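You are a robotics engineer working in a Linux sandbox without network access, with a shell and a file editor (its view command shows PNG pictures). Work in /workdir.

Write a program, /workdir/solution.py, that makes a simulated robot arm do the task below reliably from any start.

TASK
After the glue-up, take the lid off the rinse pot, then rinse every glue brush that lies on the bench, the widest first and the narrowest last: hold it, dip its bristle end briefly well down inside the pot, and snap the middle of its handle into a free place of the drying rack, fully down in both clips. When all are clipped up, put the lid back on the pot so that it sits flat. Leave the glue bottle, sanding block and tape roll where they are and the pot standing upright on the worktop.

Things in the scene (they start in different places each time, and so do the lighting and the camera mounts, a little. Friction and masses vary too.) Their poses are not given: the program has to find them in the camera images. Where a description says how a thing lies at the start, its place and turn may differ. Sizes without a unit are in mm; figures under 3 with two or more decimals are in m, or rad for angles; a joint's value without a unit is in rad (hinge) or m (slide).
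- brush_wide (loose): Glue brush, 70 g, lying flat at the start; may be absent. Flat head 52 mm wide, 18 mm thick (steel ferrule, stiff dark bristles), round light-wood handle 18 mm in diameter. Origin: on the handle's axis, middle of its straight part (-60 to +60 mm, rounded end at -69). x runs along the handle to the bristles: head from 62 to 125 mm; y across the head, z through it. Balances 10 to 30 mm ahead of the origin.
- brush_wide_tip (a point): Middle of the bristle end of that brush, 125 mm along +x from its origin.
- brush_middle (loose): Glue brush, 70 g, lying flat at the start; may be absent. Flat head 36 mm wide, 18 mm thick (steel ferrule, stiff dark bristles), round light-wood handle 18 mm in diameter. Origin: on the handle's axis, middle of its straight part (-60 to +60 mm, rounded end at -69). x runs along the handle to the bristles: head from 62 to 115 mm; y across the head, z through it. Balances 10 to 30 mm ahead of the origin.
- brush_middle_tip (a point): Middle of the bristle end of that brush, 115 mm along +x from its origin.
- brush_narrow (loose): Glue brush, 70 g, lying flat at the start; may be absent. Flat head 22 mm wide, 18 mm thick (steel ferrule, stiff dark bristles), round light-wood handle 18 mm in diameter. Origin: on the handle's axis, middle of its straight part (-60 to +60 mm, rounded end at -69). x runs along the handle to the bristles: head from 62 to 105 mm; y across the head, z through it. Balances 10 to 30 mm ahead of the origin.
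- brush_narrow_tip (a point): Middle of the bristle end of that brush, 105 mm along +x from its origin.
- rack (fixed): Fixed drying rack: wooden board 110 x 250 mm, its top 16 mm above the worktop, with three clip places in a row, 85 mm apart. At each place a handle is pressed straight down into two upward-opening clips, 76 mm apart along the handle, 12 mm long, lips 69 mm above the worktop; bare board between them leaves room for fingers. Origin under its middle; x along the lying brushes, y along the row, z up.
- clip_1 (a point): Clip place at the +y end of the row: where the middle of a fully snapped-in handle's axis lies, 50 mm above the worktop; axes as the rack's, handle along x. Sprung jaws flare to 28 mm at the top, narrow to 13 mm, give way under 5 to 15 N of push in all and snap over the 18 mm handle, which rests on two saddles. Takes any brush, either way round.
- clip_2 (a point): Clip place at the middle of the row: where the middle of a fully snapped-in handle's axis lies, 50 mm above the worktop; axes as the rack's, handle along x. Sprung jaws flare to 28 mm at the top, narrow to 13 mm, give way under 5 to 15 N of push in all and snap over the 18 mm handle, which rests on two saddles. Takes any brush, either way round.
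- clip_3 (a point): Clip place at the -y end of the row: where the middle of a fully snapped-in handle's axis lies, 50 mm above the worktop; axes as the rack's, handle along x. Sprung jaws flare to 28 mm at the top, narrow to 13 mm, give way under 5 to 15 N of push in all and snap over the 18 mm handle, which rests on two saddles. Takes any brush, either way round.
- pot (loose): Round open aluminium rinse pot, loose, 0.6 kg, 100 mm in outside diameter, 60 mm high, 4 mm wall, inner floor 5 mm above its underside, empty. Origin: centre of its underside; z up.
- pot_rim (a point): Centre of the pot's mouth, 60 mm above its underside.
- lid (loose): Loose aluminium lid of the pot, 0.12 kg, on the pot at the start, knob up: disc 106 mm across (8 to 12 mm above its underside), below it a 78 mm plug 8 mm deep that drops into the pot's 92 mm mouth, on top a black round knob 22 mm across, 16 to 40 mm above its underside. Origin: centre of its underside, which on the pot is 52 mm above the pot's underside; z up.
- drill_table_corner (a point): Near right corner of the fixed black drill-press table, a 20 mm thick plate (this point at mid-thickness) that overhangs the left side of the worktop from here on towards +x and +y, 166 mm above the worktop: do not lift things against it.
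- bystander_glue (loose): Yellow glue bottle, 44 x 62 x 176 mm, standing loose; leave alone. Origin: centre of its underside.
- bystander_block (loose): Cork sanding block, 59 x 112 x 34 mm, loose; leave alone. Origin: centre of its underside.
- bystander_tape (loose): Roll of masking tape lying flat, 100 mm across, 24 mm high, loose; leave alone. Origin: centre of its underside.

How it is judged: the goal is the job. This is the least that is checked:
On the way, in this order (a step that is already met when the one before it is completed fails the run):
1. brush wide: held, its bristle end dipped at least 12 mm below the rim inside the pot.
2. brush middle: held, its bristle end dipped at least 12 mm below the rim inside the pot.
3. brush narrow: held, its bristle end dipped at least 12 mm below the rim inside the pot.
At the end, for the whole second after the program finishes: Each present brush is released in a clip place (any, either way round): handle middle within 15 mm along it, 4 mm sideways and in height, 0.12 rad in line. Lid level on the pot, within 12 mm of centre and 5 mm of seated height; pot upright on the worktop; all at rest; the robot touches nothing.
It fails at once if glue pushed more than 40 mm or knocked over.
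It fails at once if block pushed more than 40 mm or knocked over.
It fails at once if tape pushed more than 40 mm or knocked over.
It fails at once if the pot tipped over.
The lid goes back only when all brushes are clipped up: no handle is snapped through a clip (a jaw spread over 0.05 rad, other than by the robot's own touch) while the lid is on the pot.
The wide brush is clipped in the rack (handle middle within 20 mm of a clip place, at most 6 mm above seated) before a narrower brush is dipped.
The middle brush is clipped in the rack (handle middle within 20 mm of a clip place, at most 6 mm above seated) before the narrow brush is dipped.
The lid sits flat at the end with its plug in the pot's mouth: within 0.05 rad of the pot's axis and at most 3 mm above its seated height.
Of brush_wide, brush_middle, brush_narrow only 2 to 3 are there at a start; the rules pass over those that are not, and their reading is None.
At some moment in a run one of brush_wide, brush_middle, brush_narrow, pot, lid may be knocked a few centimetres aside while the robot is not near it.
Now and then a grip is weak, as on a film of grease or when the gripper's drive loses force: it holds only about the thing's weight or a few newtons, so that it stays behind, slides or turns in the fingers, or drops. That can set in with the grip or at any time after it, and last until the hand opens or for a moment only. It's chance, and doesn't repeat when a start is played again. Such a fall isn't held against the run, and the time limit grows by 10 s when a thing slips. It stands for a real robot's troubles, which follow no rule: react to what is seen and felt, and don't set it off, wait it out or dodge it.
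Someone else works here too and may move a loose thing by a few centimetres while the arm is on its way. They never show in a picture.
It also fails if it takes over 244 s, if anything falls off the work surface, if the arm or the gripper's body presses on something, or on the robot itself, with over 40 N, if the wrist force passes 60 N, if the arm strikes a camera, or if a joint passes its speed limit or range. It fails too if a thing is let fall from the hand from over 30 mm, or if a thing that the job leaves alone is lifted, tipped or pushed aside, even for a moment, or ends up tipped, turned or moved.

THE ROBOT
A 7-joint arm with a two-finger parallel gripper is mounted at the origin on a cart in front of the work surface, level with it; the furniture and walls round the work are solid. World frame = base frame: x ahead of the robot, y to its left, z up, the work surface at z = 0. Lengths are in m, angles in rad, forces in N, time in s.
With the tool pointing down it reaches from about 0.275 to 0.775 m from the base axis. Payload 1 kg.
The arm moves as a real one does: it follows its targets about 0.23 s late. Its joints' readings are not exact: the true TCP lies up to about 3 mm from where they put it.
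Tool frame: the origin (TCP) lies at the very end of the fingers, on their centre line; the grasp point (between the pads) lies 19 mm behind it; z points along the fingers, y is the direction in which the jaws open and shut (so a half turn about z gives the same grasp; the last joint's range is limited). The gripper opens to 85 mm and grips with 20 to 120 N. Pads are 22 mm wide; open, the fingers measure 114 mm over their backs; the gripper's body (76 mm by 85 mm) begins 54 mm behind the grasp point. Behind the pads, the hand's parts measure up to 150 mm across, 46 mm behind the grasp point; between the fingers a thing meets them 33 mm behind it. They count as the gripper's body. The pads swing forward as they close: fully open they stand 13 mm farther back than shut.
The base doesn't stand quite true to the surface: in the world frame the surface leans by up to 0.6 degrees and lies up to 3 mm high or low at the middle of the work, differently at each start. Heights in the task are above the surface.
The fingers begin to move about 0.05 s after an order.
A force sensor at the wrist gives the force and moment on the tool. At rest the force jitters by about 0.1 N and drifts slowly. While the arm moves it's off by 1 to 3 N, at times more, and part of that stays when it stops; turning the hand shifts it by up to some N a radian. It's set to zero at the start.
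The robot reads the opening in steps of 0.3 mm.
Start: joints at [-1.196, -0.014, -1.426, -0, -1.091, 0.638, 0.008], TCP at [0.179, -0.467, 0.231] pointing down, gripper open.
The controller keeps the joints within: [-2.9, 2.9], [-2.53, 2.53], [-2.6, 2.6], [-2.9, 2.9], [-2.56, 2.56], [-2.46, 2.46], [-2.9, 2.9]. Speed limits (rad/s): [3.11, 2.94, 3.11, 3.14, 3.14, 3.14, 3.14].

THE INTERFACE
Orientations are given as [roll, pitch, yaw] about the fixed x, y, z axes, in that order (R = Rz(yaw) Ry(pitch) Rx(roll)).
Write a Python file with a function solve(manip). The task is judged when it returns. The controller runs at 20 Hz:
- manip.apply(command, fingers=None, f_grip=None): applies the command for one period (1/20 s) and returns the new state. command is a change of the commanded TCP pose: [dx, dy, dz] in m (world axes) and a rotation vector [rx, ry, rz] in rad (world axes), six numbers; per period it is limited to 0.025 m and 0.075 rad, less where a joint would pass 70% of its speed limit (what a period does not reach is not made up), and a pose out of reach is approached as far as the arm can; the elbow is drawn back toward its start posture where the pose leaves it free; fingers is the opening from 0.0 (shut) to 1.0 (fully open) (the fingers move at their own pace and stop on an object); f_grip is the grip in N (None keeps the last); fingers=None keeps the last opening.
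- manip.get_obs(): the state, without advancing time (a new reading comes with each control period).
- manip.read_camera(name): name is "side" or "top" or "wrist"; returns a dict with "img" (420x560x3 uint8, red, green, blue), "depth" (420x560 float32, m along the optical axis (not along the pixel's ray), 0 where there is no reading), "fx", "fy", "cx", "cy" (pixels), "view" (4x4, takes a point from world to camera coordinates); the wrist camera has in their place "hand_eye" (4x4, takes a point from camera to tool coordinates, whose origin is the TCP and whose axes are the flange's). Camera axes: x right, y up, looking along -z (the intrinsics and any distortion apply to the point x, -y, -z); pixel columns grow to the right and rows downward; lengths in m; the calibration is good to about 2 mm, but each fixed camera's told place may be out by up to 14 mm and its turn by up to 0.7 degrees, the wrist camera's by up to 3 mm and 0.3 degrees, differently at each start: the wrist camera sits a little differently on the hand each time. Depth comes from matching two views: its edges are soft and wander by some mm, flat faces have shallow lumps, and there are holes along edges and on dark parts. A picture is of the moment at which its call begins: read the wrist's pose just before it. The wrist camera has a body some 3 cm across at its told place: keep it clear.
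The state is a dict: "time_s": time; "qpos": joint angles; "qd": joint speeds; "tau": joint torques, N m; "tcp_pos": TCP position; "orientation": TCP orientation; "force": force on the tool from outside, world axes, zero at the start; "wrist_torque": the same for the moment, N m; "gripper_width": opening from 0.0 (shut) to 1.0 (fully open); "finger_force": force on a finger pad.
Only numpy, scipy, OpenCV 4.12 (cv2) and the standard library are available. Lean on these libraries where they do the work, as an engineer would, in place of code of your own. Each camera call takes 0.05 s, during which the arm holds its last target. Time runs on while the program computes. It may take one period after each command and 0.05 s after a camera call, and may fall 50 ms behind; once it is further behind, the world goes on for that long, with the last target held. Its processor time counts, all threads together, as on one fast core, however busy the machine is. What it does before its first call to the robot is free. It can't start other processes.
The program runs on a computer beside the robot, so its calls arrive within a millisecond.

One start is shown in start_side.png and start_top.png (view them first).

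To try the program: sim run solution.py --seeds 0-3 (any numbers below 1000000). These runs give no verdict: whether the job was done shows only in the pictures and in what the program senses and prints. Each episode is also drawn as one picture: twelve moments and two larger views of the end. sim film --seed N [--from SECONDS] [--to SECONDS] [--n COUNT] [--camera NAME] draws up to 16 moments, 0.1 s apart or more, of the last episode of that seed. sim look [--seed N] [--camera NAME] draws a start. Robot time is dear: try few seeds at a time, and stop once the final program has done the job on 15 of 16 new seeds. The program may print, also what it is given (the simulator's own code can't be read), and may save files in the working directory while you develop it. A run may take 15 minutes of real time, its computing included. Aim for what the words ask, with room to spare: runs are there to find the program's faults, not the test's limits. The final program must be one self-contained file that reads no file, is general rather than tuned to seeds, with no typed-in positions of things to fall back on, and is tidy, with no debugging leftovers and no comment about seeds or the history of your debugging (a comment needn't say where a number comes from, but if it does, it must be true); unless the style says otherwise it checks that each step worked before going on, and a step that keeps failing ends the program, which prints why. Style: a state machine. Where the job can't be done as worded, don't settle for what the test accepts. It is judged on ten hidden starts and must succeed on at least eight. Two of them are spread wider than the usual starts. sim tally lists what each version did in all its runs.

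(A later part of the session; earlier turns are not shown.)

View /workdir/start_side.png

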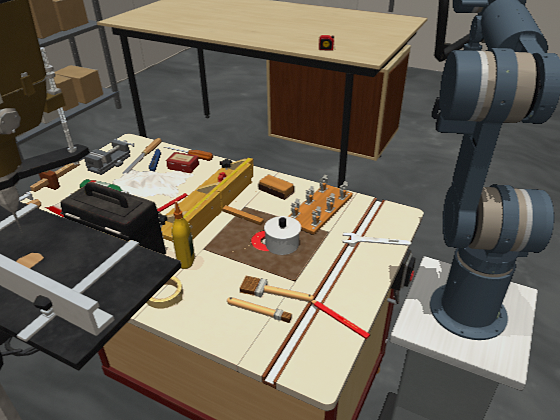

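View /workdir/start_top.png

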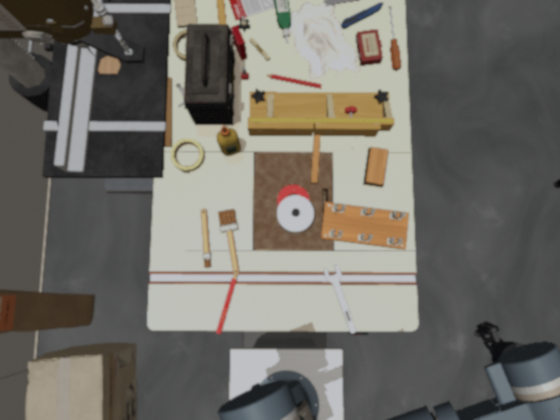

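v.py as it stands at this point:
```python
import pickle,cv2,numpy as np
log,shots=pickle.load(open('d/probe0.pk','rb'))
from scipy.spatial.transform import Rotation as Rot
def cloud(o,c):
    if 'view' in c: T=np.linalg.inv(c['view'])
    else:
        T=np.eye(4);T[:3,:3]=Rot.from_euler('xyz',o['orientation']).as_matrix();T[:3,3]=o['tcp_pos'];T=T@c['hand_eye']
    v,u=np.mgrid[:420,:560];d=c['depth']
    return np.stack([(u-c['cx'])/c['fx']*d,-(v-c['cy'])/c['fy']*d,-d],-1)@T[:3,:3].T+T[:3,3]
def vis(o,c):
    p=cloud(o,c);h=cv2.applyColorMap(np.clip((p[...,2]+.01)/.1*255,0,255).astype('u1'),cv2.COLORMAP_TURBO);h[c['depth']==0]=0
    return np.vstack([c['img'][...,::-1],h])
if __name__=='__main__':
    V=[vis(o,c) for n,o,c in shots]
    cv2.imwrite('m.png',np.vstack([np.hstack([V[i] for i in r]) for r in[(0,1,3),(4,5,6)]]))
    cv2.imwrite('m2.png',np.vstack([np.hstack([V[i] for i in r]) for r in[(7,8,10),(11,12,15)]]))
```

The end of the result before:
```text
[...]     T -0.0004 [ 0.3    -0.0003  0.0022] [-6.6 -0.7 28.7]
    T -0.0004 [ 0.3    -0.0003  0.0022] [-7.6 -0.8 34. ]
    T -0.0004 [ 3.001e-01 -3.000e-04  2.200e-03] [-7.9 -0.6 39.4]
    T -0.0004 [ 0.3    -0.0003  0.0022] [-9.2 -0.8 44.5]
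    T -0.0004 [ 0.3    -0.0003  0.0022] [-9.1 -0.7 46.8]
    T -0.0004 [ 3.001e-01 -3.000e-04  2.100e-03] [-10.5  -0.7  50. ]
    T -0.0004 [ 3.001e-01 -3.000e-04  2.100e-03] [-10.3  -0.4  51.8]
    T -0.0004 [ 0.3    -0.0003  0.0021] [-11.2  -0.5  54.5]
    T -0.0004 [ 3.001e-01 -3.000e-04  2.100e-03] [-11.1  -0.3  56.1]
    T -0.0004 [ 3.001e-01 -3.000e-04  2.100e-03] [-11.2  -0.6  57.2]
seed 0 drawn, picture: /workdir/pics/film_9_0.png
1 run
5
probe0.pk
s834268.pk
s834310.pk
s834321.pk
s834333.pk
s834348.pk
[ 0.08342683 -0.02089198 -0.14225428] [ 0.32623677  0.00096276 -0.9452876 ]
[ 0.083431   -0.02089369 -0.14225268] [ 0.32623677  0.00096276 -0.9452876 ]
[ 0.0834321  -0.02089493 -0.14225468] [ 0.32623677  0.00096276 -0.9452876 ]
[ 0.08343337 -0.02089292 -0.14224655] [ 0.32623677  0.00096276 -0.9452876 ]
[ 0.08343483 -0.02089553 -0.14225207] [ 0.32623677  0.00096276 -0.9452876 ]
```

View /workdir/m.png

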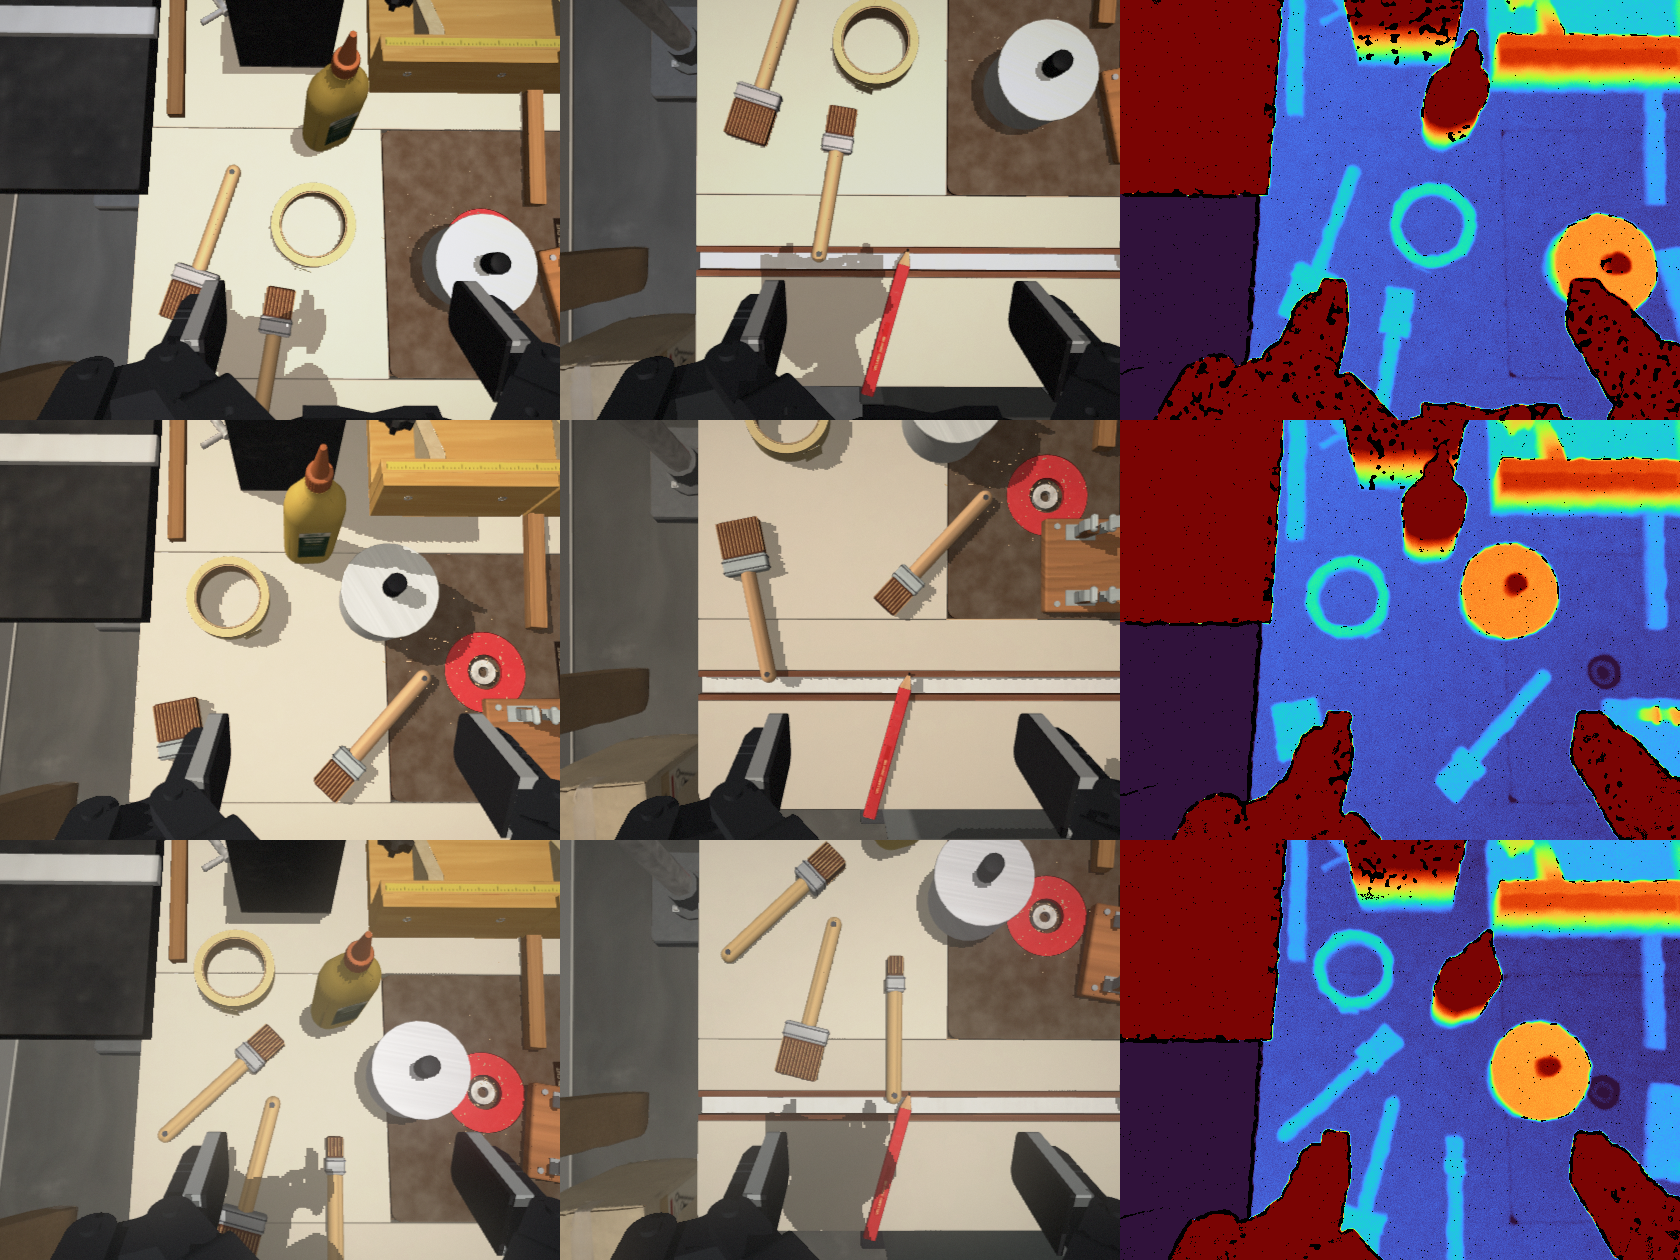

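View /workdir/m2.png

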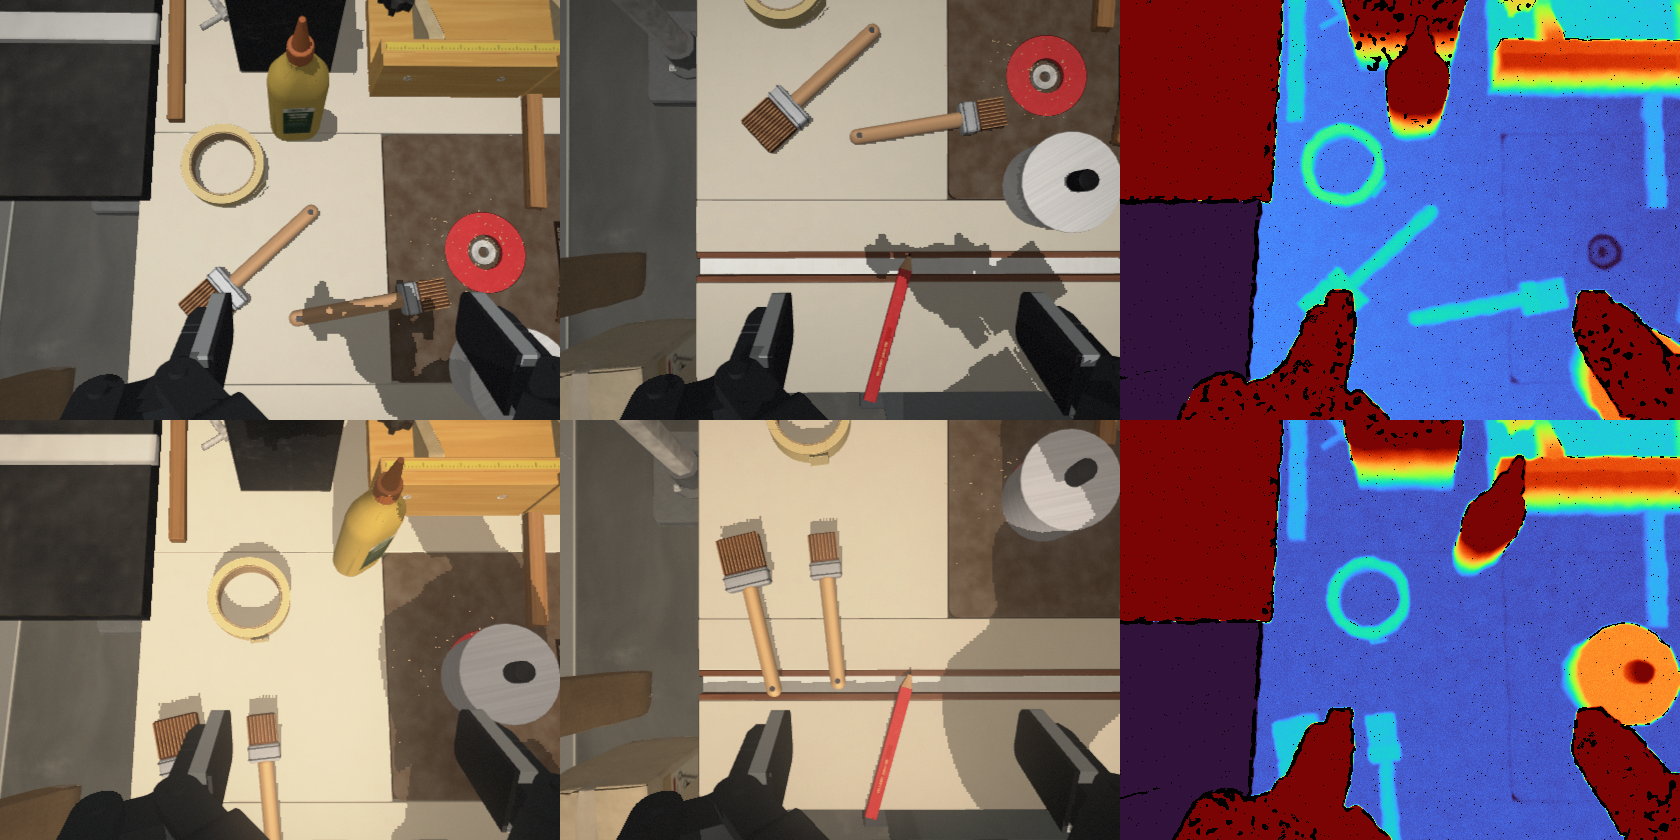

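```bash
cd /workdir; cat > p1.py <<'E'
"""Rinse the glue brushes, clip them into the drying rack and put the pot's lid back.

A state machine (class Job) drives the arm (class Arm). Things are found in the wrist
camera's depth, mostly on a map of heights above the worktop. Units: m, rad, N, s.

A hand pose is (x, y, z, yaw, tilt): the fingers point down at tilt 0, and a positive
tilt lowers the tool's +x side, which carries the camera.
"""
from dataclasses import dataclass
from itertools import product

import cv2
import numpy as np
from scipy import ndimage
from scipy.optimize import least_squares
from scipy.spatial.transform import Rotation
from scipy.special import expit

cv2.setNumThreads(1)

# The things. Brushes, widest first: (head width, origin to bristle end).
BRUSHES = {"wide": (0.052, 0.125), "middle": (0.036, 0.115), "narrow": (0.022, 0.105)}
HANDLE_R, TAIL_X, HEAD_X = 0.009, -0.069, 0.062
BOARD_HALF, BOARD_H = np.array([0.055, 0.125]), 0.016
CLIP_X, CLIP_YS, SEAT_H = 0.038, (0.085, 0.0, -0.085), 0.050
POT_H, POT_WALL_R = 0.060, 0.048
LID_R, LID_TOP, LID_SEAT_H, KNOB_D = 0.053, 0.012, 0.052, 0.022

# The robot.
DT, STROKE = 0.05, 0.085
REACH = (0.31, 0.74)
UP = np.array([0.0, 0.0, 1.0])

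# The height map covers what the arm can reach ahead of it.
CELL, GRID_ORIGIN, GRID_SHAPE = 0.002, np.array([0.16, -0.48]), (340, 480)
GRID_XY = GRID_ORIGIN + CELL * np.moveaxis(np.indices(GRID_SHAPE), 0, -1)


class StepFailed(Exception):
    """A step did not do what it should; the state machine tries to recover."""


# ---------------------------------------------------------------- geometry

def length(v):
    return np.linalg.norm(v, axis=-1)


def unit(v):
    return np.asarray(v) / length(v)


def wrap(angle):
    return (angle + np.pi) % (2 * np.pi) - np.pi


def heading(v):
    return np.arctan2(v[1], v[0])


def direction(yaw):
    return np.array([np.cos(yaw), np.sin(yaw), 0.0])


def turn(yaw):
    return np.array([[np.cos(yaw), -np.sin(yaw)], [np.sin(yaw), np.cos(yaw)]])


def axes_along(axis):
    """Columns: the axis, the level direction across it, and the upward one."""
    across = unit(np.cross(UP, axis))
    return np.column_stack([axis, across, np.cross(axis, across)])


def hand_rotation(pose):
    yaw, tilt = pose[..., 3], pose[..., 4]
    return Rotation.from_euler("xyz", np.stack([np.full_like(yaw, np.pi), tilt, yaw], -1))


def hand_pose(point, yaw, tilt=0.0, tool_point=(0.0, 0.0, 0.0)):
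    """The pose that brings a point given in the tool frame to a point in the world."""
    pose = np.r_[point, yaw, tilt]
    pose[:3] -= hand_rotation(pose).apply(tool_point)
    return pose


def raised(pose, dz):
    return pose + [0.0, 0.0, dz, 0.0, 0.0]


def wrist_yaw(yaw, point, limit=2.7):
    """This yaw as the last joint reaches it at the point; None if out of its range."""
    twist = wrap(yaw - heading(point))
    return heading(point) + twist if abs(twist) <= limit else None


def box_points(xs, ys, zs, step=0.012):
    ticks = [np.linspace(a, b, int(np.ceil(abs(b - a) / step)) + 1) for a, b in (xs, ys, zs)]
    return np.array(list(product(*ticks)))


def cell_of(xy):
    index = np.rint((xy[..., :2] - GRID_ORIGIN) / CELL).astype(int)
    index = np.clip(index, 0, np.array(GRID_SHAPE) - 1)
    return index[..., 0], index[..., 1]


def disc(cells):
    return cv2.getStructuringElement(cv2.MORPH_ELLIPSE, (cells, cells))


def morph(mask, operation, cells):
    return cv2.morphologyEx(mask.astype(np.uint8), operation, disc(cells)) > 0


def distance_to(mask):
    return CELL * np.minimum(cv2.distanceTransform((~mask).astype(np.uint8), cv2.DIST_L2, 5), 500)


def fit_linear(x, y, tolerances):
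    """Fit y = [x, 1] . c, dropping outliers in rounds; returns c and the inliers."""
    design = np.column_stack([x, np.ones(len(y))])
    keep = np.ones(len(y), bool)
    for tolerance in tolerances:
        c = np.linalg.lstsq(design[keep], y[keep], rcond=None)[0]
        keep = np.abs(design @ c - y) < tolerance
    return c, keep


# ---------------------------------------------------------------- perception

@dataclass
class Brush:
    kind: str
    origin: np.ndarray
    axis: np.ndarray
    match: float = 1.0
    flat: bool = False

    def point(self, x):
        return self.origin + x * self.axis

    @property
    def tip(self):
        return self.point(BRUSHES[self.kind][1])

    def head(self):
        width, end = BRUSHES[self.kind]
        box = box_points((HEAD_X, end), (-width / 2, width / 2), (-HANDLE_R, HANDLE_R), 0.02)
        return self.origin + box @ axes_along(self.axis).T

    def hull(self):
        return np.vstack([self.head(), [self.point(x) for x in np.linspace(TAIL_X, HEAD_X, 8)]])

    def footprint(self, margin=0.006):
        width, end = BRUSHES[self.kind]
        s, t = np.moveaxis((GRID_XY - self.origin[:2]) @ turn(heading(self.axis)), -1, 0)
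        level = length(self.axis[:2])
        half = np.where(s > HEAD_X * level - margin, width / 2, HANDLE_R) + margin
        return (np.abs(t) < half) & (s > TAIL_X * level - margin) & (s < end * level + margin)


@dataclass
class Lid:
    origin: np.ndarray
    axis: np.ndarray

    def hull(self):
        ring = np.array([direction(a) for a in np.linspace(0, 2 * np.pi, 20)])
        return self.origin + LID_R * np.cross(ring, self.axis)

    def footprint(self, margin=0.006):
        return length(GRID_XY - self.origin[:2]) < LID_R + margin


@dataclass
class Rack:
    origin: np.ndarray
    yaw: float

    def seat(self, place):
        return self.origin + np.r_[turn(self.yaw) @ [0.0, CLIP_YS[place]], SEAT_H]

    def offset(self, brush, place):
        """How a brush lies relative to a clip place: along, across, up, and out of line."""
        shift = (brush.origin - self.seat(place)) @ axes_along(direction(self.yaw))
        return np.r_[shift, length(np.cross(brush.axis, direction(self.yaw)))]


class Shot:
    """One wrist picture as points in the tool frame."""

    def __init__(self, state, picture, camera_shift):
        self.position = np.array(state["tcp_pos"])
        self.rotation = Rotation.from_euler("xyz", state["orientation"]).as_matrix()
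        depth, mount = picture["depth"], np.asarray(picture["hand_eye"])
        v, u = np.indices(depth.shape)
        self.rays = np.dstack([(u - picture["cx"]) / picture["fx"], (picture["cy"] - v) / picture["fy"],
                               -np.ones(depth.shape)]) @ mount[:3, :3].T
        self.eye = mount[:3, 3] + camera_shift
        self.depth = depth
        self.valid = depth > 0
        self.points = self.eye + self.rays * depth[..., None]
        red, green, blue = np.moveaxis(cv2.blur(picture["img"], (3, 3)).astype(np.float32), -1, 0)
        self.wood = (red - blue > 0.22 * red + 3) & (green > 0.55 * red) & (green < 1.02 * red)
        x, y, z = np.moveaxis(self.points, -1, 0)
        self.fingers = self.valid & (z < 0.006) & (np.abs(x) < 0.045) & (np.abs(y) < 0.085)


class HeightMap:
    """Heights above the worktop (NaN where unseen), which cells look like wood, and the
    worktop's plane z = [x, y, 1] . plane."""

    def __init__(self, height, wood, plane, eye=None):
        self.height, self.wood, self.plane, self.eye = height, wood, plane, eye

    @classmethod
    def from_shot(cls, shot, plane=None, holding=False):
        hidden = shot.fingers | (shot.valid & (shot.points[..., 2] < 0.03)) if holding else shot.fingers
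        use = shot.valid & ~morph(hidden, cv2.MORPH_DILATE, 15)
        points, wood = shot.points[use] @ shot.rotation.T + shot.position, shot.wood[use]
        use = (points[:, 2] > -0.03) & np.all(
            (points[:, :2] > GRID_XY[0, 0]) & (points[:, :2] < GRID_XY[-1, -1]), axis=1)
        points, wood = points[use], wood[use]
        plane = cls.fit_worktop(points[::17], plane)
        heights = (points[:, 2] - points[:, :2] @ plane[:2] - plane[2]).astype(np.float32)
        cells = np.ravel_multi_index(cell_of(points), GRID_SHAPE)
        top = np.full(np.prod(GRID_SHAPE), -1.0, np.float32)
        np.maximum.at(top, cells, heights)
        upper = heights > top[cells] - 0.004
        count, total, wooden = (np.bincount(cells[upper], w, top.size).reshape(GRID_SHAPE)
                                for w in (None, heights[upper], wood[upper]))
        height = np.where(count > 0, total / np.maximum(count, 1), np.nan).astype(np.float32)
        return cls(height, wooden > count / 2, plane, shot.position + shot.rotation @ shot.eye)

    @staticmethod
    def fit_worktop(points, prior):
        """Where little of the worktop shows, the fit leans on the prior plane."""
        design = np.column_stack([points[:, :2], np.ones(len(points))])
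        tolerances = (0.006, 0.003, 0.002, 0.0015)
        if prior is None:
            prior, tolerances = np.zeros(3), (0.012,) + tolerances
        plane = prior
        for tolerance in tolerances:
            keep = np.abs(design @ plane - points[:, 2]) < tolerance
            a, b = design[keep], points[keep, 2]
            plane = prior + np.linalg.solve(a.T @ a + np.diag([0.3, 0.3, 0.01]), a.T @ (b - a @ prior))
        return plane

    @classmethod
    def merged(cls, maps):
        """Each cell from the picture that looked most steeply down on it."""
        best = np.argmin([np.where(np.isnan(m.height), np.inf, length(GRID_XY - m.eye[:2])) for m in maps], 0)
        return cls(np.choose(best, [m.height for m in maps]), np.choose(best, [m.wood for m in maps]),
                   np.mean([m.plane for m in maps], 0))

    def cells(self, mask):
        return np.column_stack([GRID_XY[mask], self.height[mask]])

    def world(self, xy, height=0.0):
        return np.r_[xy[:2], self.plane @ [xy[0], xy[1], 1.0] + height]

    def relief(self, span):
        """How far things narrower than the span stand out from what is round them."""
        seen = ~np.isnan(self.height)
        kernel = disc(int(span / CELL) | 1)
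        lowest = cv2.erode(np.where(seen, self.height, 1), kernel)
        return self.height - cv2.dilate(np.where(seen, lowest, -1), kernel)

    def differs(self, other, region):
        """Whether something that stood in the region has since left it."""
        gone = region & (self.height - other.height > 0.010)
        return morph(gone, cv2.MORPH_OPEN, 3).sum() > 40


def brush_template(kind):
    """+1 on the brush and -1 on a band round it; rows run along it from 80 mm behind its origin."""
    width, end = BRUSHES[kind]
    s, t = np.meshgrid(CELL * np.arange(-40, 69), CELL * np.arange(-19, 20), indexing="ij")
    body = (s > TAIL_X) & (s < end) & (np.abs(t) < np.where(s > HEAD_X, width / 2 + 0.0005, HANDLE_R))
    band = morph(body, cv2.MORPH_DILATE, 11) & ~morph(body, cv2.MORPH_DILATE, 3)
    return body.astype(np.float32) - band


TEMPLATES = {kind: brush_template(kind) for kind in BRUSHES}


def match_brush(cells, origin, axis):
    """Slide each brush's outline along a handle-like line, both ways; the best fit."""
    best, best_score = None, -np.inf
    edges = [CELL * (np.arange(-n, n + 2) - 0.5) for n in (110, 19)]
    for way in (axis, -axis):
        s, t, w = ((cells - origin) @ axes_along(way)).T
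        vote = ((w > 0) & (w < 0.016)).astype(float) - (w < -0.002)
        seen = np.sign(np.histogram2d(s, t, edges, weights=vote)[0]).astype(np.float32)
        for kind, template in TEMPLATES.items():
            size = np.abs(template).sum()
            scores = ndimage.gaussian_filter1d(cv2.matchTemplate(seen, template, cv2.TM_CCORR)[:, 0], 1) / size
            if scores.max() > best_score:
                best_score = scores.max()
                best = Brush(kind, origin + way * CELL * (scores.argmax() - 70), way,
                             best_score / max(length(way[:2]), 0.5))
    return best


def centre_line(cells, origin, axis, span):
    """Move a line onto the axis of the round bar whose top the cells show; None if there is none."""
    for _ in range(3):
        axes = axes_along(axis)
        s, t, w = ((cells - origin) @ axes).T
        bar = (s > span[0]) & (s < span[1]) & (np.abs(t) < 0.014) & (w > 0.001) & (w < 0.015)
        ridge = bar & (np.abs(t) < 0.004)
        if ridge.sum() < 20:
            return None
        across, _ = fit_linear(s[bar], t[bar], (0.012, 0.012))
        top, _ = fit_linear(s[ridge], w[ridge], (0.003, 0.002, 0.002))
        origin = origin + axes @ [0.0, across[1], top[1] - HANDLE_R + 0.0005]
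        axis = unit(axes @ [1.0, across[0], top[0]])
    return origin, axis


def find_brushes(view):
    """All brushes in view, lying or leaning, best match first."""
    bars = view.cells((view.relief(0.03) > 0.010) & view.wood & (view.height > 0.0125) & (view.height < 0.19))
    cells = view.cells(~np.isnan(view.height))
    wooden = view.cells(view.wood & (view.height > 0.008))
    rng, found = np.random.default_rng(0), []
    for _ in range(14):
        if len(bars) < 80:
            break
        a, b = bars[rng.integers(len(bars), size=(2, 1500))]
        apart = (length((b - a)[:, :2]) > 0.025) & (length(b - a) < 0.12)
        if not apart.any():
            break
        a, d = a[apart][:150], (b - a)[apart][:150]
        d /= length(d)[:, None]
        offsets = bars[None, ::3] - a[:, None]
        along = np.einsum("ijk,ik->ij", offsets, d)
        near = ((offsets ** 2).sum(-1) - along ** 2 < 0.007 ** 2) & (np.abs(along) < 0.12)
        best = near.sum(1).argmax()
        if near[best].sum() < 25:
            break
        middle, axis = a[best] + d[best] * np.median(along[best, near[best]]), d[best]
        bars = bars[(length(np.cross(bars - middle, axis)) > 0.013) | (length(bars - middle) > 0.11)]
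        line = centre_line(wooden, middle - 0.007 * axes_along(axis)[:, 2], axis, (-0.05, 0.05))
        if line is None:
            continue
        local = cells[length(cells[:, :2] - middle[:2]) < 0.22]
        brush = match_brush(local, *line)
        line = centre_line(wooden, brush.origin, brush.axis, (-0.058, 0.056)) if brush.match > 0.35 else None
        if line is None:
            continue
        brush = match_brush(local, *line)
        if brush.match > 0.45 and brush.origin[2] > 0.0055:
            brush.flat = brush.origin[2] < 0.014 and abs(brush.axis[2]) < 0.06
            brush.origin = view.world(brush.origin, brush.origin[2])
            found.append(brush)
    found.sort(key=lambda b: -b.match)
    return [b for i, b in enumerate(found) if all(length(b.origin - c.origin) > 0.014 for c in found[:i])]


def fit_lid_outline(shot, centre, normal):
    """Centre of the lid's top face, in the tool frame, from where the rays miss its plane."""
    rays, depth = shot.rays[::2, ::2], shot.depth[::2, ::2]
    reach = (centre - shot.eye) @ normal / (rays @ normal)
    axes = np.linalg.svd(normal[None])[2][1:]
    spots = (shot.eye + rays * reach[..., None] - centre) @ axes.T
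    use = (depth > 0) & (depth > reach - 0.005) & (np.abs(length(spots) - LID_R) < 0.022)
    spots, hit = spots[use], (depth < reach + 0.006)[use]
    if hit.sum() < 50 or (~hit).sum() < 50:
        return None
    fit = least_squares(lambda c: expit((LID_R - length(spots - c)) / 0.0015) - hit, np.zeros(2),
                        x_scale=0.01, max_nfev=25)
    return centre + fit.x @ axes if np.mean(np.abs(fit.fun) > 0.5) < 0.25 else None


def find_lid(view, shot):
    """A knob that stands on a flat disc."""
    labels, count = ndimage.label(morph((view.relief(0.044) > 0.017) & ~view.wood, cv2.MORPH_CLOSE, 3))
    cells = view.cells(~np.isnan(view.height))
    sizes = np.bincount(labels.ravel())
    for label in np.flatnonzero((sizes > 40) & (sizes < 350)):
        knob = GRID_XY[labels == label].mean(0)
        radius = length(cells[:, :2] - knob)
        ring = cells[(radius > 0.022) & (radius < 0.040)]
        if len(ring) < 300:
            continue
        plane, keep = fit_linear(ring[:, :2], ring[:, 2], (0.015, 0.007, 0.004, 0.003, 0.003))
        normal = unit([-plane[0], -plane[1], 1.0])
        near = cells[radius < 0.025]
        above = (near - [0.0, 0.0, plane[2]]) @ normal
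        cap = (above > 0.022) & (above < 0.034)
        if keep.mean() < 0.75 or cap.sum() < 25 or np.median(ring[:, 2]) < 0.007:
            continue
        centre = near[cap].mean(0) - above[cap].mean() * normal
        normal = unit(normal - np.r_[view.plane[:2], 0.0])
        centre = fit_lid_outline(shot, (view.world(centre, centre[2]) - shot.position) @ shot.rotation,
                                 normal @ shot.rotation)
        if centre is not None:
            return Lid(shot.position + shot.rotation @ centre - LID_TOP * normal, normal)
    return None


def find_pot(view):
    """Centre of the open pot's underside, from the ring that its wall makes."""
    wall = (view.height > 0.035) & (view.height < POT_H + 0.006) & ~view.wood
    radius = length(CELL * (np.moveaxis(np.indices((61, 61)), 0, -1) - 30))
    ring = (np.abs(radius - POT_WALL_R) < 0.004) - 0.3 * (radius < 0.036)
    votes = cv2.filter2D(wall.astype(np.float32), -1, ring.astype(np.float32))
    centre = GRID_XY[np.unravel_index(votes.argmax(), GRID_SHAPE)]
    spots = GRID_XY[wall]
    spots = spots[np.abs(length(spots - centre) - POT_WALL_R) < 0.008]
    if len(spots) < 60:
        return None
    fit = least_squares(lambda c: length(spots - c) - POT_WALL_R, centre, loss="soft_l1", f_scale=0.002)
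    sectors = np.histogram(heading((spots[np.abs(fit.fun) < 0.004] - fit.x).T), 24, (-np.pi, np.pi))[0]
    return view.world(fit.x) if (sectors >= 3).sum() >= 11 else None


def find_rack(view, guess=None):
    """Six clips on a board; the board's edges give the fine position."""
    clips = np.array(list(product((-CLIP_X, CLIP_X), CLIP_YS)))
    high = (view.height > 0.036) & (view.height < 0.075)
    if guess is None:
        board = np.abs(view.height - BOARD_H) < 0.005
        spots = 2 * CELL * (np.moveaxis(np.indices((75, 75)), 0, -1) - 37)
        options = []
        for yaw in np.arange(-np.pi / 2, np.pi / 2, 0.07):
            local = spots @ turn(yaw)
            on_clip = np.all(np.abs(local[:, :, None] - clips) < [0.007, 0.018], -1).any(-1)
            on_board = np.all(np.abs(local) < BOARD_HALF, -1) & ~on_clip
            score = sum(cv2.filter2D(seen[::2, ::2].astype(np.float32), -1, (part / part.sum()).astype(np.float32))
                        for seen, part in ((board, on_board), (high, on_clip)))
            options.append((score.max(), *GRID_XY[::2, ::2][np.unravel_index(score.argmax(), score.shape)], yaw))
        score, *pose = max(options)
        if score < 1.1:
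            return None
    else:
        pose = [*guess.origin[:2], guess.yaw]

    def inset(p, xy):
        return (BOARD_HALF - np.abs((xy - p[:2]) @ turn(p[2]))).min(-1)

    cells = view.cells(view.height < BOARD_H + 0.004)
    for band in (0.012, 0.006):
        edge = cells[np.abs(inset(pose, cells[:, :2])) < band]
        if len(edge) < 300:
            return None
        level = np.clip(edge[:, 2] / BOARD_H, 0, 1)
        pose = least_squares(lambda p: expit(inset(p, edge[:, :2]) / 0.001) - level, pose,
                             x_scale=[0.01, 0.01, 0.1], max_nfev=25).x
    return Rack(view.world(pose), pose[2])


def brush_in_hand(shot, expected):
    """The held brush in the tool frame, from the stretch of it under the camera; None if not there."""
    x, y, z = np.moveaxis(shot.points, -1, 0)
    grip_z = expected.origin[2] - expected.origin[0] * expected.axis[2] / expected.axis[0]
    strip = shot.valid & (np.abs(y) < 0.004) & (x > 0.016) & (x < 0.11) & (np.abs(z - grip_z) < 0.02 + 1.2 * x)
    start = strip & shot.wood & (np.hypot(x, z - grip_z) < 0.046)
    if start.sum() < 150:
        return None
    line, _ = fit_linear(x[start], z[start], (0.004, 0.002, 0.002))
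    ridge = strip & (np.abs(z - np.polyval(line, x)) < 0.005)
    line, _ = fit_linear(x[ridge & shot.wood], z[ridge & shot.wood], (0.003, 0.002, 0.002))
    outward = unit([1.0, 0.0, line[0]])
    pivot = np.array([0.0, 0.0, line[1] + (HANDLE_R - 0.0005) / outward[0]])
    along = (shot.points[ridge] - pivot) @ outward
    if expected.axis[0] < 0:
        return Brush(expected.kind, pivot + (np.percentile(along, 99) + 0.002 + TAIL_X) * outward, -outward)
    steel = along[~shot.wood[ridge]]
    counts, edges = np.histogram(steel, np.arange(0.015, 0.12, 0.001))
    ferrule = ndimage.minimum_filter1d(counts > 0.6 * np.histogram(along, edges)[0], 5, origin=-2)
    shift = edges[ferrule.argmax()] - HEAD_X if ferrule.any() else (expected.origin - pivot) @ outward
    return Brush(expected.kind, pivot + shift * outward, outward)


def lid_in_hand(shot):
    """The held lid in the tool frame; None if it is not there."""
    points = shot.points[shot.valid][::3]
    face = points[(points[:, 0] > 0.022) & (length(points) < 0.046)]
    if len(face) < 200:
        return None
    plane, keep = fit_linear(face[:, :2], face[:, 2], (0.008, 0.004, 0.002, 0.002))
    normal = unit([plane[0], plane[1], -1.0])
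    centre = fit_lid_outline(shot, np.array([0.0, 0.0, plane[2]]), normal) if keep.mean() > 0.6 else None
    return None if centre is None else Lid(centre - LID_TOP * normal, normal)
E
cat > t1.py <<'E'
from p1 import *
import pickle,glob,time
np.set_printoptions(suppress=True,precision=4,linewidth=160)
def sb(B): return [(b.kind,(b.origin*1000).round(1).tolist(),round(float(heading(b.axis)),3),round(float(b.match),2),int(b.flat)) for b in B]
ims=[]
for f in sorted(glob.glob('d/*.pk')):
    S=[Shot(o,c,np.zeros(3)) for n,o,c in pickle.load(open(f,'rb'))[1] if n=='wrist']
    print(f);t=time.time();M=[HeightMap.from_shot(s) for s in S];t1=time.time()
    for s,m in zip(S,M):
        l=find_lid(m,s);print('  ',m.plane,l and (l.origin-[0,0,m.world(l.origin)[2]],l.axis),find_rack(m),find_pot(m))
        if 'probe' in f: print('      ',sb(find_brushes(m)))
    m=HeightMap.merged(M);t2=time.time();B=find_brushes(m);t3=time.time();print(sb(B),find_rack(m),(t1-t)/len(S),t3-t2,time.time()-t3)
    h=cv2.applyColorMap(np.clip((np.nan_to_num(m.height)+.01)/.1*255,0,255).astype('u1'),cv2.COLORMAP_TURBO);h[np.isnan(m.height)]=0;ims.append(h[::-1,::-1])
cv2.imwrite('m.png',np.vstack([np.hstack(ims[:3]),np.hstack(ims[3:6])]))
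E
OMP_NUM_THREADS=1 python3 t1.py
```

View /workdir/m.png

```text
d/probe0.pk
   [0.0061 0.0114 0.006 ] None None None
       []
   [-0.0027  0.0138  0.0072] (array([ 0.4455, -0.0114,  0.052 ]), array([ 0.0043, -0.0144,  0.9999])) Rack(origin=array([ 0.5216, -0.2235,  0.0027]), yaw=np.float64(-0.213681004789246)) [ 0.4457 -0.0096  0.0058]
       []
   [-0.0037  0.0139  0.0059] (array([ 0.4431, -0.0097,  0.0519]), array([ 0.0046, -0.0135,  0.9999])) None [ 0.4432 -0.0101  0.0041]
       [('middle', [510.1, 153.8, 15.2], -1.41, 0.91, 1)]
   [-0.0049  0.0131  0.0048] None None [ 0.4459 -0.0332  0.0022]
       [('middle', [508.4, 152.3, 13.5], -1.404, 0.91, 1)]
   [-0.0044  0.0131  0.0044] None None None
       [('middle', [509.1, 151.2, 13.3], -1.403, 0.9, 1)]
   [-0.0036  0.0141  0.0057] (array([ 0.4436, -0.01  ,  0.0519]), array([ 0.006 , -0.0134,  0.9999])) None [ 0.4419 -0.0103  0.004 ]
       [('middle', [510.8, 153.0, 15.2], -1.406, 0.93, 1)]
   [-0.0024  0.0136  0.0067] (array([ 0.447 , -0.0113,  0.052 ]), array([ 0.0061, -0.0156,  0.9999])) Rack(origin=array([ 0.5211, -0.2241,  0.0024]), yaw=np.float64(-0.21170566506877941)) [0.448  0.0113 0.0058]
       []
   [-0.0065  0.0071  0.0073] (array([ 0.4447, -0.0134,  0.0518]), array([ 0.0091, -0.0092,  0.9999])) None [ 0.4443 -0.0142  0.0043]
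       []
   [-0.0032  0.0141  0.0061] (array([ 0.4441, -0.0097,  0.0519]), array([ 0.0056, -0.0122,  0.9999])) Rack(origin=array([ 0.5202, -0.2225,  0.0013]), yaw=np.float64(-0.21592209380958716)) [ 0.4434 -0.0099  0.0046]
       [('middle', [510.9, 153.5, 15.7], -1.403, 0.91, 1)]
   [0.0035 0.0115 0.003 ] (array([ 0.4474, -0.0093,  0.0519]), array([-0.    , -0.0119,  0.9999])) None [ 0.4477 -0.0078  0.0044]
       [('narrow', [734.1, -84.5, 10.3], 3.082, 0.63, 1), ('narrow', [512.3, 146.2, 14.6], -1.488, 0.47, 1)]
[('middle', [508.8, 154.0, 15.7], -1.396, 0.92, 1), ('narrow', [735.4, -84.7, 8.8], 3.078, 0.63, 1), ('wide', [580.2, 237.6, 15.5], 2.275, 0.52, 1)] Rack(origin=array([ 0.5226, -0.2232,  0.0018]), yaw=np.float64(-0.22784410507281203)) 0.028325867652893067 0.10202550888061523 0.2916989326477051
d/s834268.pk
   [ 0.0062  0.0083 -0.002 ] (array([0.5631, 0.0161, 0.0523]), array([-0.0067, -0.0067,  1.    ])) Rack(origin=array([ 0.5504, -0.2024, -0.0003]), yaw=np.float64(0.18887081864159955)) [0.5641 0.0168 0.0016]
   [ 0.0046  0.01   -0.0027] (array([0.5609, 0.0178, 0.0522]), array([-0.0035, -0.0141,  0.9999])) Rack(origin=array([ 0.5468, -0.2016, -0.0022]), yaw=np.float64(0.19298704872702813)) [0.5606 0.018  0.0001]
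   [ 0.003   0.0099 -0.0038] (array([0.5563, 0.0173, 0.0523]), array([-0.0072, -0.0085,  0.9999])) None [ 0.5543  0.0172 -0.002 ]
   [ 0.0022  0.0076 -0.0033] (array([0.5573, 0.0152, 0.0524]), array([-0.0008, -0.0067,  1.    ])) None [ 0.5583  0.0136 -0.002 ]
   [ 0.0044  0.007  -0.0026] None None None
[('wide', [614.6, 308.1, 11.3], 2.827, 0.88, 1), ('middle', [418.7, 247.9, 10.1], -0.175, 0.87, 1), ('narrow', [736.9, -83.4, 5.0], 3.07, 0.76, 1)] Rack(origin=array([ 0.5498, -0.2023, -0.0024]), yaw=np.float64(0.19276454163272988)) 0.02527780532836914 0.20271039009094238 0.31571412086486816
d/s834310.pk
   [ 0.0111  0.0086 -0.0049] None Rack(origin=array([ 0.4919, -0.1294, -0.0006]), yaw=np.float64(-0.0012325758582427749)) None
   [ 0.0094  0.0099 -0.0059] (array([0.6612, 0.113 , 0.0522]), array([-0.0107, -0.0079,  0.9999])) Rack(origin=array([ 0.4895, -0.1301, -0.0026]), yaw=np.float64(-0.0006311262545381575)) [0.6623 0.1143 0.0014]
   [ 0.0078  0.0097 -0.0071] (array([0.6588, 0.113 , 0.0523]), array([-0.0052, -0.007 ,  1.    ])) None [ 0.6601  0.1116 -0.0009]
   [ 0.0071  0.008  -0.0061] None None None
   [ 0.0095  0.0079 -0.0051] None Rack(origin=array([ 0.4906, -0.1314, -0.0015]), yaw=np.float64(-0.0003188226259672922)) None
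[('wide', [419.0, 328.9, 9.8], 0.191, 0.89, 1), ('middle', [524.9, 105.6, 9.0], 2.416, 0.77, 1), ('narrow', [732.0, -84.6, 5.6], 3.063, 0.74, 1)] Rack(origin=array([ 0.4912, -0.1301, -0.0026]), yaw=np.float64(0.008859997624352417)) 0.025608062744140625 0.2097303867340088 0.3186609745025635
d/s834321.pk
   [-0.0038  0.0086  0.0012] (array([0.5983, 0.0809, 0.0523]), array([ 0.0024, -0.0129,  0.9999])) Rack(origin=array([ 0.5155, -0.1794, -0.0023]), yaw=np.float64(-0.16279189117849538)) [ 0.5985  0.0821 -0.0004]
   [-0.005   0.0099  0.0005] (array([ 0.5109, -0.2518,  0.0046]), array([-0.0203, -0.0155,  0.9997])) Rack(origin=array([ 0.513 , -0.1797, -0.0039]), yaw=np.float64(-0.16063885489191265)) [ 0.5966  0.0829 -0.0017]
   [-0.0071  0.0095  0.0002] (array([0.5937, 0.0825, 0.0522]), array([ 0.0081, -0.0128,  0.9999])) None [ 0.5943  0.0812 -0.0033]
   [-0.0076  0.0076  0.0008] (array([0.5943, 0.0815, 0.0522]), array([ 0.0035, -0.0085,  1.    ])) None [ 0.5945  0.08   -0.0031]
   [-0.0055  0.0079  0.0012] None Rack(origin=array([ 0.5127, -0.1818, -0.003 ]), yaw=np.float64(-0.16418203189944358)) None
[('narrow', [420.1, 169.1, 8.8], -0.013, 0.93, 1), ('wide', [502.9, 255.5, 9.1], 2.903, 0.88, 1), ('middle', [566.0, 321.3, 9.3], -0.818, 0.77, 1), ('narrow', [730.1, -84.8, 1.3], 3.05, 0.76, 1)] Rack(origin=array([ 0.5148, -0.1799, -0.0038]), yaw=np.float64(-0.15480137290595555)) 0.028059673309326173 0.2453916072845459 0.3064539432525635
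d/s834333.pk
   [-0.0014  0.0153  0.0064] (array([ 0.4452, -0.0099,  0.0519]), array([ 0.0021, -0.0167,  0.9999])) Rack(origin=array([ 0.5221, -0.2224,  0.0023]), yaw=np.float64(-0.21506386994942053)) [ 0.4444 -0.009   0.0056]
   [-0.003   0.0162  0.005 ] (array([ 0.4434, -0.0085,  0.0518]), array([ 0.0069, -0.0157,  0.9999])) Rack(origin=array([ 0.5208, -0.2206, -0.0002]), yaw=np.float64(-0.21439904947934663)) [ 0.4417 -0.0082  0.0035]
   [-0.0045  0.0161  0.003 ] None None None
   [-0.0053  0.0145  0.0035] (array([ 0.4404, -0.0083,  0.0518]), array([ 0.0092, -0.014 ,  0.9999])) None [ 0.4404 -0.0088  0.001 ]
   [-0.0029  0.0149  0.0053] (array([ 0.4427, -0.0091,  0.0518]), array([ 0.0087, -0.0147,  0.9999])) None [ 0.443  -0.0097  0.0038]
   [-0.0035  0.0138  0.0049] None None None
[('middle', [508.7, 155.0, 14.4], -1.399, 0.9, 1), ('wide', [580.8, 239.5, 15.3], 2.312, 0.78, 1)] Rack(origin=array([ 0.5222, -0.2218, -0.0005]), yaw=np.float64(-0.2137863116690586)) 0.02489360173543294 0.21902155876159668 0.3019440174102783
d/s834348.pk
   [0.0013 0.0016 0.0024] (array([ 0.5709, -0.008 ,  0.0519]), array([-0.0018, -0.0013,  1.    ])) Rack(origin=array([ 0.4905, -0.2286,  0.0027]), yaw=np.float64(0.06888550959715624)) [ 0.5719 -0.0072  0.0032]
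   [-0.0001  0.0026  0.0014] (array([ 0.5699, -0.0073,  0.0519]), array([-0.0031, -0.0035,  1.    ])) None [ 0.5701 -0.0078  0.0013]
   [-0.0021  0.0021  0.0007] (array([ 0.5682, -0.0061,  0.0521]), array([ 0.0035, -0.0002,  1.    ])) None [ 0.57   -0.01   -0.0005]
   [-0.0023  0.0007  0.0013] (array([ 0.5673, -0.0075,  0.0519]), array([0.0017, 0.0048, 1.    ])) None [ 0.5684 -0.0086 -0.    ]
   [-0.0006  0.0014  0.0023] None Rack(origin=array([ 0.4889, -0.2285,  0.0017]), yaw=np.float64(0.06935602412182942)) None
[('middle', [412.6, 242.3, 10.8], 0.103, 0.91, 1), ('wide', [400.2, 324.0, 10.8], 0.238, 0.89, 1), ('narrow', [730.6, -84.4, 6.7], 3.07, 0.75, 1)] Rack(origin=array([ 0.4905, -0.2286,  0.0009]), yaw=np.float64(0.06899249453981544)) 0.02881135940551758 0.1925218105316162 0.28311681747436523
```

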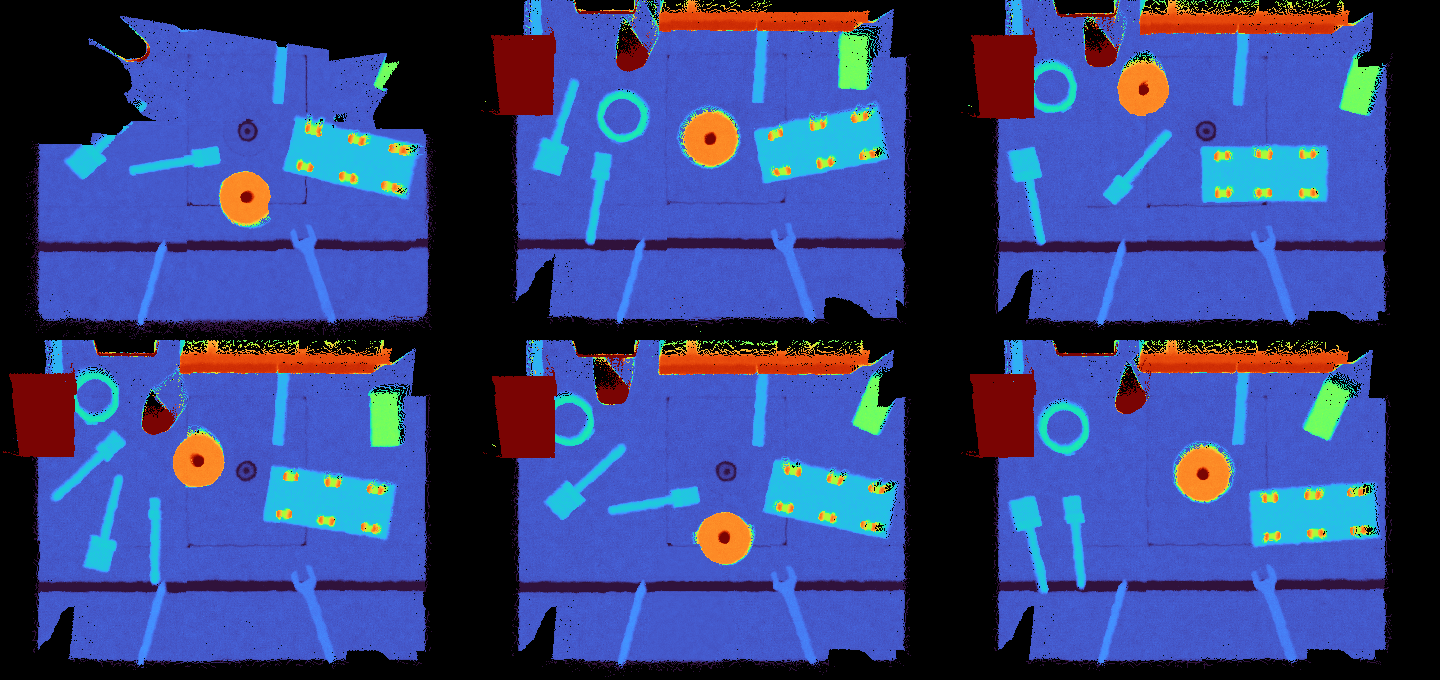

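```bash
cd /workdir; cat > t2.py <<'E'
from v import *
from p1 import *
ims=[];A=[]
for n,o,c in shots:
    if n!='wrist' and o['time_s']>1:
        p=(cloud(o,c)[c['depth']>0]-o['tcp_pos'])@Rot.from_euler('xyz',o['orientation']).as_matrix()
        A.append(p[(p[:,2]<0)&(p[:,2]>-.36)&(np.hypot(p[:,0],p[:,1])<.13)])
        q=c['view']@np.r_[o['tcp_pos'],1];u=int(c['cx']+c['fx']*q[0]/-q[2]);v=int(c['cy']-c['fy']*q[1]/-q[2])
        if n=='side':ims.append(cv2.resize(c['img'][v-125:v+15,u-70:u+70,::-1],None,fx=2.5,fy=2.5))
cv2.imwrite('m.png',np.hstack(ims))
A=np.vstack(A)
for z in np.arange(0,.36,.02):
    p=A[(A[:,2]<-z)&(A[:,2]>-z-.02)];print(round(z,2),(np.percentile(p[:,:2],[1,99],axis=0).T*1000).round().ravel())
S=[Shot(o,c,np.zeros(3)) for n,o,c in pickle.load(open('d/s834268.pk','rb'))[1]];m=HeightMap.from_shot(S[2]);c=m.cells((m.height>.12)&(GRID_XY[...,1]>.29));print(np.percentile(c,[.5,50,99],axis=0))
E
python3 t2.py
```

View /workdir/m.png

```text
0.0 [-28.  75. -61.  92.]
0.02 [-24.  30. -67.  92.]
0.04 [-20.  33. -76.  94.]
0.06 [-21.  53. -80. 100.]
0.08 [-24.  30. -85.  68.]
0.1 [-33.  50. -82.  48.]
0.12 [-36.  45. -62.  33.]
0.14 [-40.  33. -50.  25.]
0.16 [-38.  26. -49.  36.]
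0.18 [-36.  26. -39.  41.]
0.2 [-87.  22. -38.  54.]
0.22 [-38.  33. -35.  53.]
0.24 [-63.  36. -36.  42.]
0.26 [-89.  33. -32. 103.]
0.28 [-88.  40. -94.  90.]
0.3 [-82.  43. -98. 102.]
0.32 [-102.   58.  -98.  104.]
0.34 [-116.   26. -116.  108.]
[[0.61       0.33       0.15897776]
 [0.692      0.388      0.18624838]
 [0.768      0.45       0.1910221 ]]
```

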